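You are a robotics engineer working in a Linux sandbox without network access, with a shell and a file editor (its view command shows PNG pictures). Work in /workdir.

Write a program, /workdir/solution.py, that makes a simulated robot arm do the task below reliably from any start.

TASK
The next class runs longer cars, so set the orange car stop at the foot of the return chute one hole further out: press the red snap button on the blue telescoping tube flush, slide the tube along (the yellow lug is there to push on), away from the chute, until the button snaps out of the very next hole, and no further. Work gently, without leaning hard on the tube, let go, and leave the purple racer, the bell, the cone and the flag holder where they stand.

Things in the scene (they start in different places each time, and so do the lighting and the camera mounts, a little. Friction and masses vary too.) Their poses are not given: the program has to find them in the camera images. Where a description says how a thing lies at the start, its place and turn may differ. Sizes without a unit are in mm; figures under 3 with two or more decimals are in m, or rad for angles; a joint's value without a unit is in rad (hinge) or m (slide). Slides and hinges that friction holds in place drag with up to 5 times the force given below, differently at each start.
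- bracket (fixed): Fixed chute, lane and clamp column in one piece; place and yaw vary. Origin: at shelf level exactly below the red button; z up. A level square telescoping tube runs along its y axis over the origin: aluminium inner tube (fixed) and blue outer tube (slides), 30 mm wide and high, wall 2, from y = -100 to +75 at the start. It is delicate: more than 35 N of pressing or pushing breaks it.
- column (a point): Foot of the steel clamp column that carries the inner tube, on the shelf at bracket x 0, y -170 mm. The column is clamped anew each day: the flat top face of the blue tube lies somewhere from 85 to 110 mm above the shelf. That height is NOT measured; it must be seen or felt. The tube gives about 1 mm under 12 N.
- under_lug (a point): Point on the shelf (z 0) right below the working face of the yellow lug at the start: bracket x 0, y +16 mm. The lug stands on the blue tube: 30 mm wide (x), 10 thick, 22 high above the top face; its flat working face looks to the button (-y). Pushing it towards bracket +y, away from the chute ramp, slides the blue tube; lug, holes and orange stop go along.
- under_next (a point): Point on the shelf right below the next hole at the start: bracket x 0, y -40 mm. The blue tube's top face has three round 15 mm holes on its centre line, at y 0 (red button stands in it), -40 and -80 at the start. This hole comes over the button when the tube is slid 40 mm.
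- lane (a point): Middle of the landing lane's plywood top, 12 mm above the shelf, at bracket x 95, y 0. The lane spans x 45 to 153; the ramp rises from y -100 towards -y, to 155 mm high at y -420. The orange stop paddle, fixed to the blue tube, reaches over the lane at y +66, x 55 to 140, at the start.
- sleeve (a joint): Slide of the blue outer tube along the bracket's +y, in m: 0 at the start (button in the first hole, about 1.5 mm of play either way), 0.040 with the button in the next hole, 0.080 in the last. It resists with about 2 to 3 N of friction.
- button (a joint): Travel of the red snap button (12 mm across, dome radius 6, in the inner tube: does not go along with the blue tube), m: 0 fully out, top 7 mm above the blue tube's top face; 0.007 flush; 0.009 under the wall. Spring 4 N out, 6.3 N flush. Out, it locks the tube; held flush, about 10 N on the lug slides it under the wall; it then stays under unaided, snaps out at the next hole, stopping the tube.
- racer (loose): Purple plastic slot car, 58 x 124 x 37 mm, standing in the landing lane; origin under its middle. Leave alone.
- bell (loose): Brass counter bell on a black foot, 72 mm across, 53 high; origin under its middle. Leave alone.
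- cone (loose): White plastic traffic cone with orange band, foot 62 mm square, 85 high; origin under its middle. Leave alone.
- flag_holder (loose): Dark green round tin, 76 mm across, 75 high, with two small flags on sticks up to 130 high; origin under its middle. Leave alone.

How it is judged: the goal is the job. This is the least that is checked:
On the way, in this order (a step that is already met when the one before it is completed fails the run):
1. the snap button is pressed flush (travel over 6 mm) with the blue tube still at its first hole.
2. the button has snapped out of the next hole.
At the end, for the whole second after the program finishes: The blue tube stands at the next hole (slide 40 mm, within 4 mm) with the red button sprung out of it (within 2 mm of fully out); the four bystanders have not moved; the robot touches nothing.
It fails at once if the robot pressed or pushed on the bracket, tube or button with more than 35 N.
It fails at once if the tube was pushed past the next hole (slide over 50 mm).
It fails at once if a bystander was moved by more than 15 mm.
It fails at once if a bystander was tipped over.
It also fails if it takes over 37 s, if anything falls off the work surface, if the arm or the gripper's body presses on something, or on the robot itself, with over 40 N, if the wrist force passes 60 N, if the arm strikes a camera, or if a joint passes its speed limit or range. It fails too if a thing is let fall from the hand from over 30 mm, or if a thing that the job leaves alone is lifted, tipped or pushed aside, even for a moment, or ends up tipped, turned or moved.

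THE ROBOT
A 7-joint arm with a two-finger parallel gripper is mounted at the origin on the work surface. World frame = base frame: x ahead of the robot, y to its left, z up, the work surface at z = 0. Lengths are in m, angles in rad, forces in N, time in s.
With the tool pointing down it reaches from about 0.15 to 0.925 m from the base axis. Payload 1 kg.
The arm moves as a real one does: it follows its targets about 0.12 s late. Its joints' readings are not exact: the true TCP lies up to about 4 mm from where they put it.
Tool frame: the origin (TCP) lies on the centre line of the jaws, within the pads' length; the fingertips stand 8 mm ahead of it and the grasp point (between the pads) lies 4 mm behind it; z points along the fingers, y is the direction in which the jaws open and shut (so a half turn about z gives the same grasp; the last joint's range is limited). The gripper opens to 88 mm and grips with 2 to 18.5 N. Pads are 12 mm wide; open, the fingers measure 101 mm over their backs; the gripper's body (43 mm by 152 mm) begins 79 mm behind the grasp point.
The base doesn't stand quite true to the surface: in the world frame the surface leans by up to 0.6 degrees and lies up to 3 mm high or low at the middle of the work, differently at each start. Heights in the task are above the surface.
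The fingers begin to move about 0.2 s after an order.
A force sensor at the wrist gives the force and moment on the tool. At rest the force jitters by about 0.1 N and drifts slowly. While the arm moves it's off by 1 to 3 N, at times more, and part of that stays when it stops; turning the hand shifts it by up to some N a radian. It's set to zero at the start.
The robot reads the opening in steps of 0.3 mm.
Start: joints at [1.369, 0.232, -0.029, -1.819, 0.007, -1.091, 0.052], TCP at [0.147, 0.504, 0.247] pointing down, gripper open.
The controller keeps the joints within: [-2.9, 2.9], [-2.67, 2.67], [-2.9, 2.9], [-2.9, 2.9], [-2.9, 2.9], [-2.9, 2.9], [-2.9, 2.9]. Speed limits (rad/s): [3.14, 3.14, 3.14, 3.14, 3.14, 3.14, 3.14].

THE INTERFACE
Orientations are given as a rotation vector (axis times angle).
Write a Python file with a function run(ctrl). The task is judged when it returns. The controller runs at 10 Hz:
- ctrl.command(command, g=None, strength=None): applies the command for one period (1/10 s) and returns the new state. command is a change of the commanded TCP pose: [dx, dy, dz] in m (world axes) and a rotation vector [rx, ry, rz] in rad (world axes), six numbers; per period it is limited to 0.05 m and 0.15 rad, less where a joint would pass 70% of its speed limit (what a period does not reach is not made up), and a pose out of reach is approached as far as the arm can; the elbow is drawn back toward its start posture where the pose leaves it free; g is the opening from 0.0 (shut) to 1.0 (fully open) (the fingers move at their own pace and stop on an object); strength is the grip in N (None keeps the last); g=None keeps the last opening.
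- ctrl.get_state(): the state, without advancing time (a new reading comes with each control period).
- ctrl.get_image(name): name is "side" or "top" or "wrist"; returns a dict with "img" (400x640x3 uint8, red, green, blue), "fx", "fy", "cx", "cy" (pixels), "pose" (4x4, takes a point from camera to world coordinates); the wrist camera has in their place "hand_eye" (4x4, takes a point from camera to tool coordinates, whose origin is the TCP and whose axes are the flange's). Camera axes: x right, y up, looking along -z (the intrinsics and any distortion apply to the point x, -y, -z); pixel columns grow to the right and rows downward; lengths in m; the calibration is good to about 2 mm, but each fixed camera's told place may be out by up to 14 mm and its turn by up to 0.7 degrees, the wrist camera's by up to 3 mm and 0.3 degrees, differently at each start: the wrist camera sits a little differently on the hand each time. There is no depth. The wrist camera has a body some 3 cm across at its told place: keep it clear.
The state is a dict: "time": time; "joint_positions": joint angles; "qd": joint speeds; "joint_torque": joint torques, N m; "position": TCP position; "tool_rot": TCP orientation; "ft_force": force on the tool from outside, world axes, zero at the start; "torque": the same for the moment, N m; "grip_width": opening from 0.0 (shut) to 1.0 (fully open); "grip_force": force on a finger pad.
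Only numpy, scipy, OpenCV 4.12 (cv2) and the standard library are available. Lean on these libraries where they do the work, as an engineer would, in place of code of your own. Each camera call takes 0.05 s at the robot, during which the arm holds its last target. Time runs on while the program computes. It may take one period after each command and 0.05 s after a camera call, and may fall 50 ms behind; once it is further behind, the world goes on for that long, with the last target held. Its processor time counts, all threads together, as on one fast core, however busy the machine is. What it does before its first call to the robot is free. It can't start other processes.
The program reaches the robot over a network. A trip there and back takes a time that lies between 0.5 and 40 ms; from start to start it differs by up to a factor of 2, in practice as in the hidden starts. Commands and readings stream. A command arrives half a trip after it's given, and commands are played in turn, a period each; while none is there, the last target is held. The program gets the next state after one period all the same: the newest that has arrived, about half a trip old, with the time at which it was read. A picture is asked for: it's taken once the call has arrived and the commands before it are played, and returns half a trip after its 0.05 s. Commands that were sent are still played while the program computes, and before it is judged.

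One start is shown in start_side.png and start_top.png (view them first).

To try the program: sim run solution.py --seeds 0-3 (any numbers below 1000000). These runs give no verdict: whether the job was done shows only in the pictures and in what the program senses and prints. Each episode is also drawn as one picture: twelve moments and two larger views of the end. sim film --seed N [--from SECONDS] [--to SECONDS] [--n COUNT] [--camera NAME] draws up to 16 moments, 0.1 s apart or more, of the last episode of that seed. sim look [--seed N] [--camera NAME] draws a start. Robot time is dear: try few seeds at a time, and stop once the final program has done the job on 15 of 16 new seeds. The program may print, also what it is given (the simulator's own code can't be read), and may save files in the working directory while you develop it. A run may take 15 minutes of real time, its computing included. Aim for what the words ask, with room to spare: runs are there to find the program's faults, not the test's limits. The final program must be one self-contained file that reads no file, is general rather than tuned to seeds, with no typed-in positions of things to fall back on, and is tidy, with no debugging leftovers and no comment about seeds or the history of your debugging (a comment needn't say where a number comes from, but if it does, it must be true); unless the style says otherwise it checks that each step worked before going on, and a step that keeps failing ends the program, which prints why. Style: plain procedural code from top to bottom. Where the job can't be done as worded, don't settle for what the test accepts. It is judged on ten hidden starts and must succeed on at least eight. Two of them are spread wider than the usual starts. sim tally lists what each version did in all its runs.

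View /workdir/start_side.png

View /workdir/start_top.png

```bash
cd /workdir; ls -la; sim --help; sim run --help; sim look --help; sim film --help; python3 -c "import matplotlib, PIL"; nproc
```

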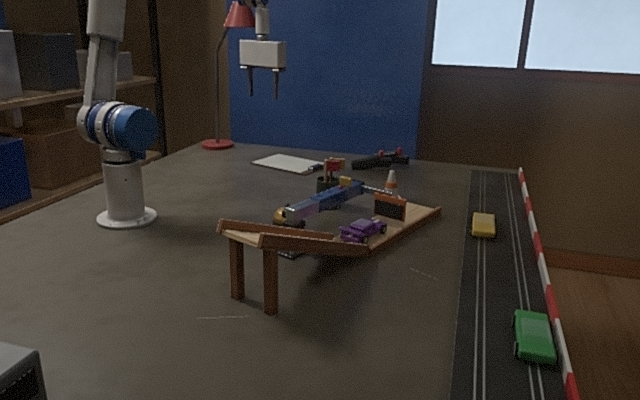

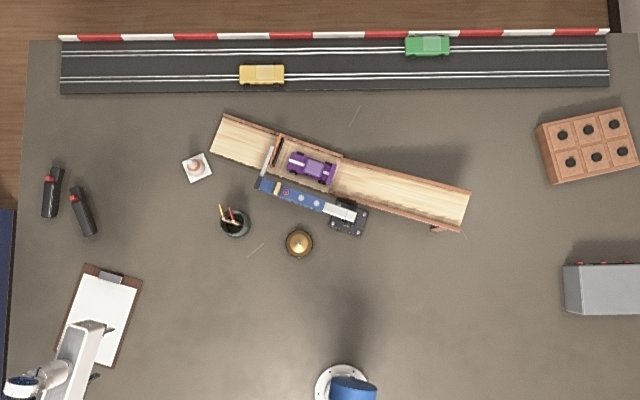

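```text
total 720
drwxr-xr-x  3 agent agent   4096 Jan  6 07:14 .
drwxr-xr-x 23 root  root    4096 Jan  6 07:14 ..
drwxr-xr-x  2 agent agent   4096 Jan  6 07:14 pics
-rw-r--r--  1 agent agent 387287 Jan  1  1970 start_side.png
-rw-r--r--  1 agent agent 332691 Jan  1  1970 start_top.png
usage: sim [-h] {run,look,film,tally} ...

positional arguments:
  {run,look,film,tally}

options:
  -h, --help            show this help message and exit
usage: sim run [-h] [--seeds SEEDS] [--film] program

positional arguments:
  program

options:
  -h, --help     show this help message and exit
  --seeds SEEDS
  --film
usage: sim look [-h] [--seed SEED] [--camera CAMERA]

options:
  -h, --help       show this help message and exit
  --seed SEED
  --camera CAMERA
usage: sim film [-h] [--seed SEED] [--from START] [--to STOP] [--n N]
                [--camera CAMERA]

options:
  -h, --help       show this help message and exit
  --seed SEED
  --from START
  --to STOP
  --n N
  --camera CAMERA
4
Traceback (most recent call last):
  File "<string>", line 1, in <module>
    import matplotlib, PIL
ModuleNotFoundError: No module named 'matplotlib'
```

```bash
cd /workdir; sim look --seed 0 --camera wrist; for s in 1 2 3 4 5 6; do sim look --seed $s --camera top; done; ls pics; sim tally
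```

```text
picture: /workdir/pics/look_1.png
picture: /workdir/pics/look_2.png
picture: /workdir/pics/look_3.png
picture: /workdir/pics/look_4.png
picture: /workdir/pics/look_5.png
picture: /workdir/pics/look_6.png
picture: /workdir/pics/look_7.png
look_1.png
look_2.png
look_3.png
look_4.png
look_5.png
look_6.png
look_7.png
no runs yet
```

```bash
cd /workdir; python3 -c "
import cv2,numpy as np
I=[cv2.imread(f'pics/look_{i}.png') for i in range(2,8)]
print(I[0].shape)
cv2.imwrite('m.png',np.vstack([np.hstack(I[i:i+2]) for i in (0,2,4)]))"
```

View /workdir/m.png

View /workdir/pics/look_1.png

```text
(400, 640, 3)
```

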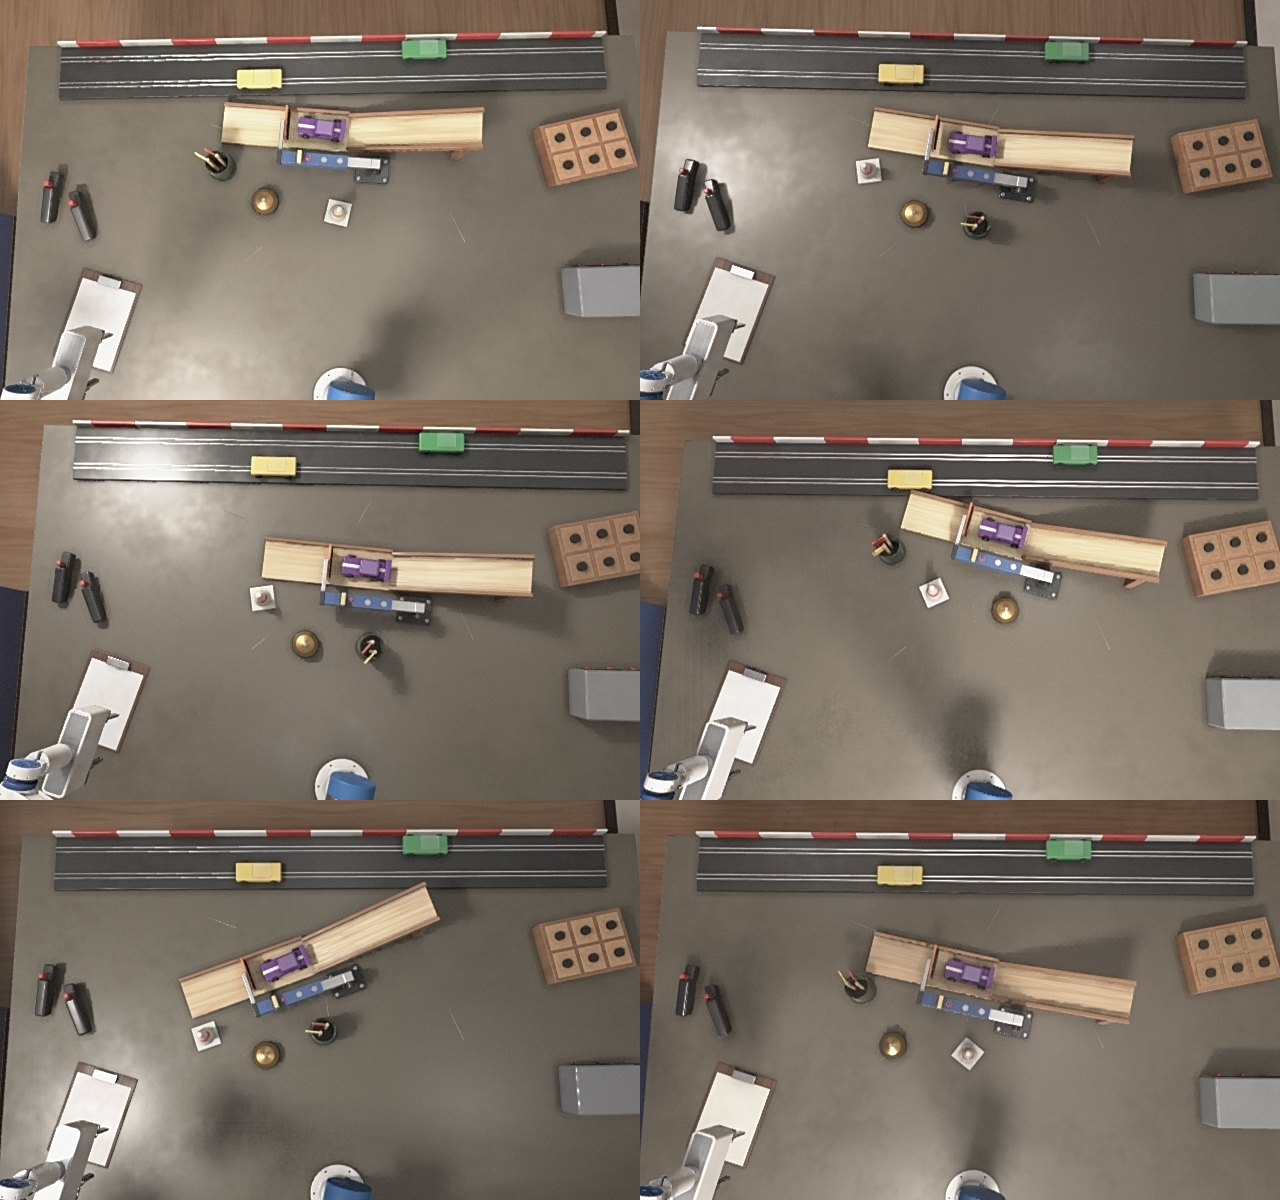

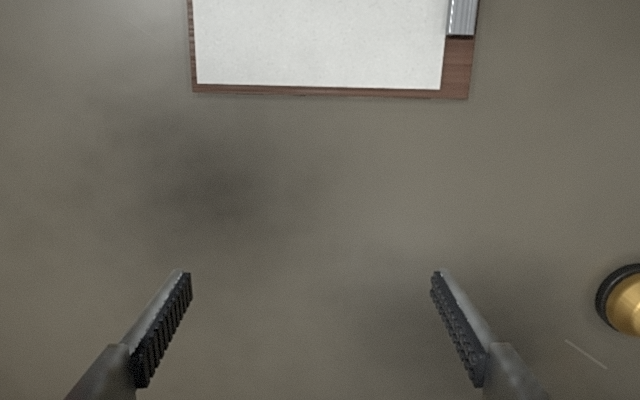

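```bash
cd /workdir; mkdir -p d; cat > scout.py <<'E'
import numpy as np, cv2, pickle, time
from scipy.spatial.transform import Rotation as Rot
def run(ctrl):
    np.set_printoptions(precision=4,suppress=True)
    s=ctrl.get_state(); print(s)
    top=ctrl.get_image('top'); w=ctrl.get_image('wrist'); side=ctrl.get_image('side')
    for c in(top,w,side): print({k:v for k,v in c.items() if k!='img'})
    log=[('top',top,s),('side',side,s),('w0',w,s)]
    hsv=cv2.cvtColor(top['img'],cv2.COLOR_RGB2HSV)
    m=cv2.inRange(hsv,(100,70,60),(120,255,255))
    v,u=np.nonzero(m)
    T=np.array(top['pose']);d=np.c_[(u-top['cx'])/top['fx'],-(v-top['cy'])/top['fy'],-np.ones(len(u))]@T[:3,:3].T
    P=T[:3,3]+d*((0.1-T[2,3])/d[:,2])[:,None]
    P=P[(P[:,0]>.25)&(abs(P[:,1])<.4)]
    c=np.median(P,0);P=P[np.linalg.norm(P-c,axis=1)<.12]
    ax=np.linalg.svd(P-P.mean(0),full_matrices=False)[2][0]; ax*=np.sign(ax[1]); print(c,ax)
    p=np.array(s['position']);R=Rot.from_rotvec(s['tool_rot'])
    print(R.as_matrix())
    def go(q,Rq,n,g):
        nonlocal p,R
        dr=(Rq*R.inv()).as_rotvec()
        k=np.diff((1-np.cos(np.linspace(0,np.pi,n+1)))/2)
        for a in k: ctrl.command(np.r_[(q-p)*a,dr*a],g)
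        p,R=q,Rq
        for i in range(5): s=ctrl.command(np.zeros(6))
        print(s['time'],s['position']-q,(Rot.from_rotvec(s['tool_rot'])*R.inv()).as_rotvec(),s['joint_positions'],s['ft_force'],s['grip_width'])
        log.append(('w',ctrl.get_image('wrist'),s))
    z=np.array([0,0,-1.]); y=-ax
    Rq=Rot.from_matrix(np.c_[np.cross(y,z),y,z])
    if (Rq*R.inv()).magnitude()>2.0: y=ax;Rq=Rot.from_matrix(np.c_[np.cross(y,z),y,z])
    go(np.r_[c[:2],.22],Rq,30,1.)
    go(np.r_[c[:2],.16],Rq,10,1.)
    go(np.r_[c[:2],.16],Rq,5,.5)
    go(np.r_[c[:2],.16],Rq,5,.1)
    go(np.r_[c[:2],.16],Rq,5,0.)
    log.append(('side',ctrl.get_image('side'),s))
    pickle.dump(log,open('d/scout.pk','wb'))
E
sim run scout.py --seeds 0
```

```text
seed 0: ran (9.98 s)
  peaks (forces smoothed over 0.04 s; joint_speed as a share of its limit): {'wrist_N': 0.22, 'joint_speed': 0.17}
  printed:
    {'time': 0.0, 'joint_positions': array([ 1.3695,  0.2315, -0.0286, -1.8203,  0.0076, -1.0907,  0.0521]), 'qd': array([-0.0014, -0.0007, -0.0008, -0.0004,  0.0007,  0.0019,  0.0007]), 'joint_torque': array([ -0.034 , -13.2544,  -0.3731,   5.8038,  -0.2258,   0.0164,
             0.0276]), 'position': array([0.1473, 0.5035, 0.2461]), 'tool_rot': array([ 2.5139,  1.8835, -0.0011]), 'ft_force': array([0., 0., 0.]), 'torque': array([-0.0033, -0.0021, -0.005 ]), 'grip_force': 0.0, 'grip_width': 1.0014185201997277}
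    {'fx': 488.49297078714636, 'fy': 488.49297078714636, 'cx': 320.4825412664204, 'cy': 193.65822876588095, 'pose': array([[-0.013 ,  0.9913, -0.131 ,  0.3496],
           [-0.9999, -0.0135, -0.0027,  0.0312],
           [-0.0044,  0.1309,  0.9914,  1.274 ],
           [ 0.    ,  0.    ,  0.    ,  1.    ]])}
    {'fx': 439.66790332853395, 'fy': 439.66790332853395, 'cx': 317.94719303345056, 'cy': 191.02738546902754, 'hand_eye': array([[ 0.0006,  0.9554,  0.2953,  0.079 ],
           [ 1.    , -0.0007,  0.0001,  0.0046],
           [ 0.0003,  0.2953, -0.9554, -0.1403],
           [ 0.    ,  0.    ,  0.    ,  1.    ]])}
    {'fx': 519.9762073643275, 'fy': 519.9762073643275, 'cx': 322.2182688694786, 'cy': 197.9630409204076, 'pose': array([[ 0.9663, -0.0833,  0.2437,  0.7796],
           [ 0.2575,  0.2871, -0.9227, -1.0158],
           [ 0.0069,  0.9543,  0.2989,  0.4393],
           [ 0.    ,  0.    ,  0.    ,  1.    ]])}
    [0.5131 0.0332 0.1   ] [-0.2797  0.9601  0.    ]
    [[ 0.2809  0.9597 -0.0003]
     [ 0.9597 -0.2809 -0.0007]
     [-0.0008 -0.0001 -1.    ]]
    3.7083 [0.0005 0.0006 0.0005] [ 0.     -0.0007  0.0005] [ 0.3916  0.2912 -0.3192 -1.8335  0.1051 -1.0326 -0.253 ] [ 0.7552 -0.7711 -0.2345] 1.0014185201997277
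    5.2833 [ 0.0002  0.0004 -0.0001] [-0.0002  0.      0.0001] [ 0.283   0.3376 -0.1913 -1.9148  0.0805 -0.8966 -0.2316] [ 1.0397 -0.8283 -0.0897] 1.0014185201997277
    6.3583 [0.0002 0.0004 0.0004] [ 0.0001 -0.0008  0.    ] [ 0.2436  0.3273 -0.1429 -1.9222  0.0587 -0.8951 -0.212 ] [ 0.9438 -0.7677 -0.1265] 0.4988197911938266
    7.4417 [0.0002 0.0004 0.0004] [ 0.0001 -0.0008  0.    ] [ 0.2162  0.3214 -0.1094 -1.9274  0.0442 -0.8943 -0.1989] [ 0.8182 -0.7081 -0.0642] 0.09825238311393554
    8.525 [0.0002 0.0004 0.0004] [ 0.0001 -0.0008  0.    ] [ 0.1972  0.3175 -0.0863 -1.9309  0.0345 -0.8938 -0.1899] [ 0.8365 -0.6715 -0.0263] 0.003778937812074444
seed 0 drawn, picture: /workdir/pics/film_1_0.png
1 run
```

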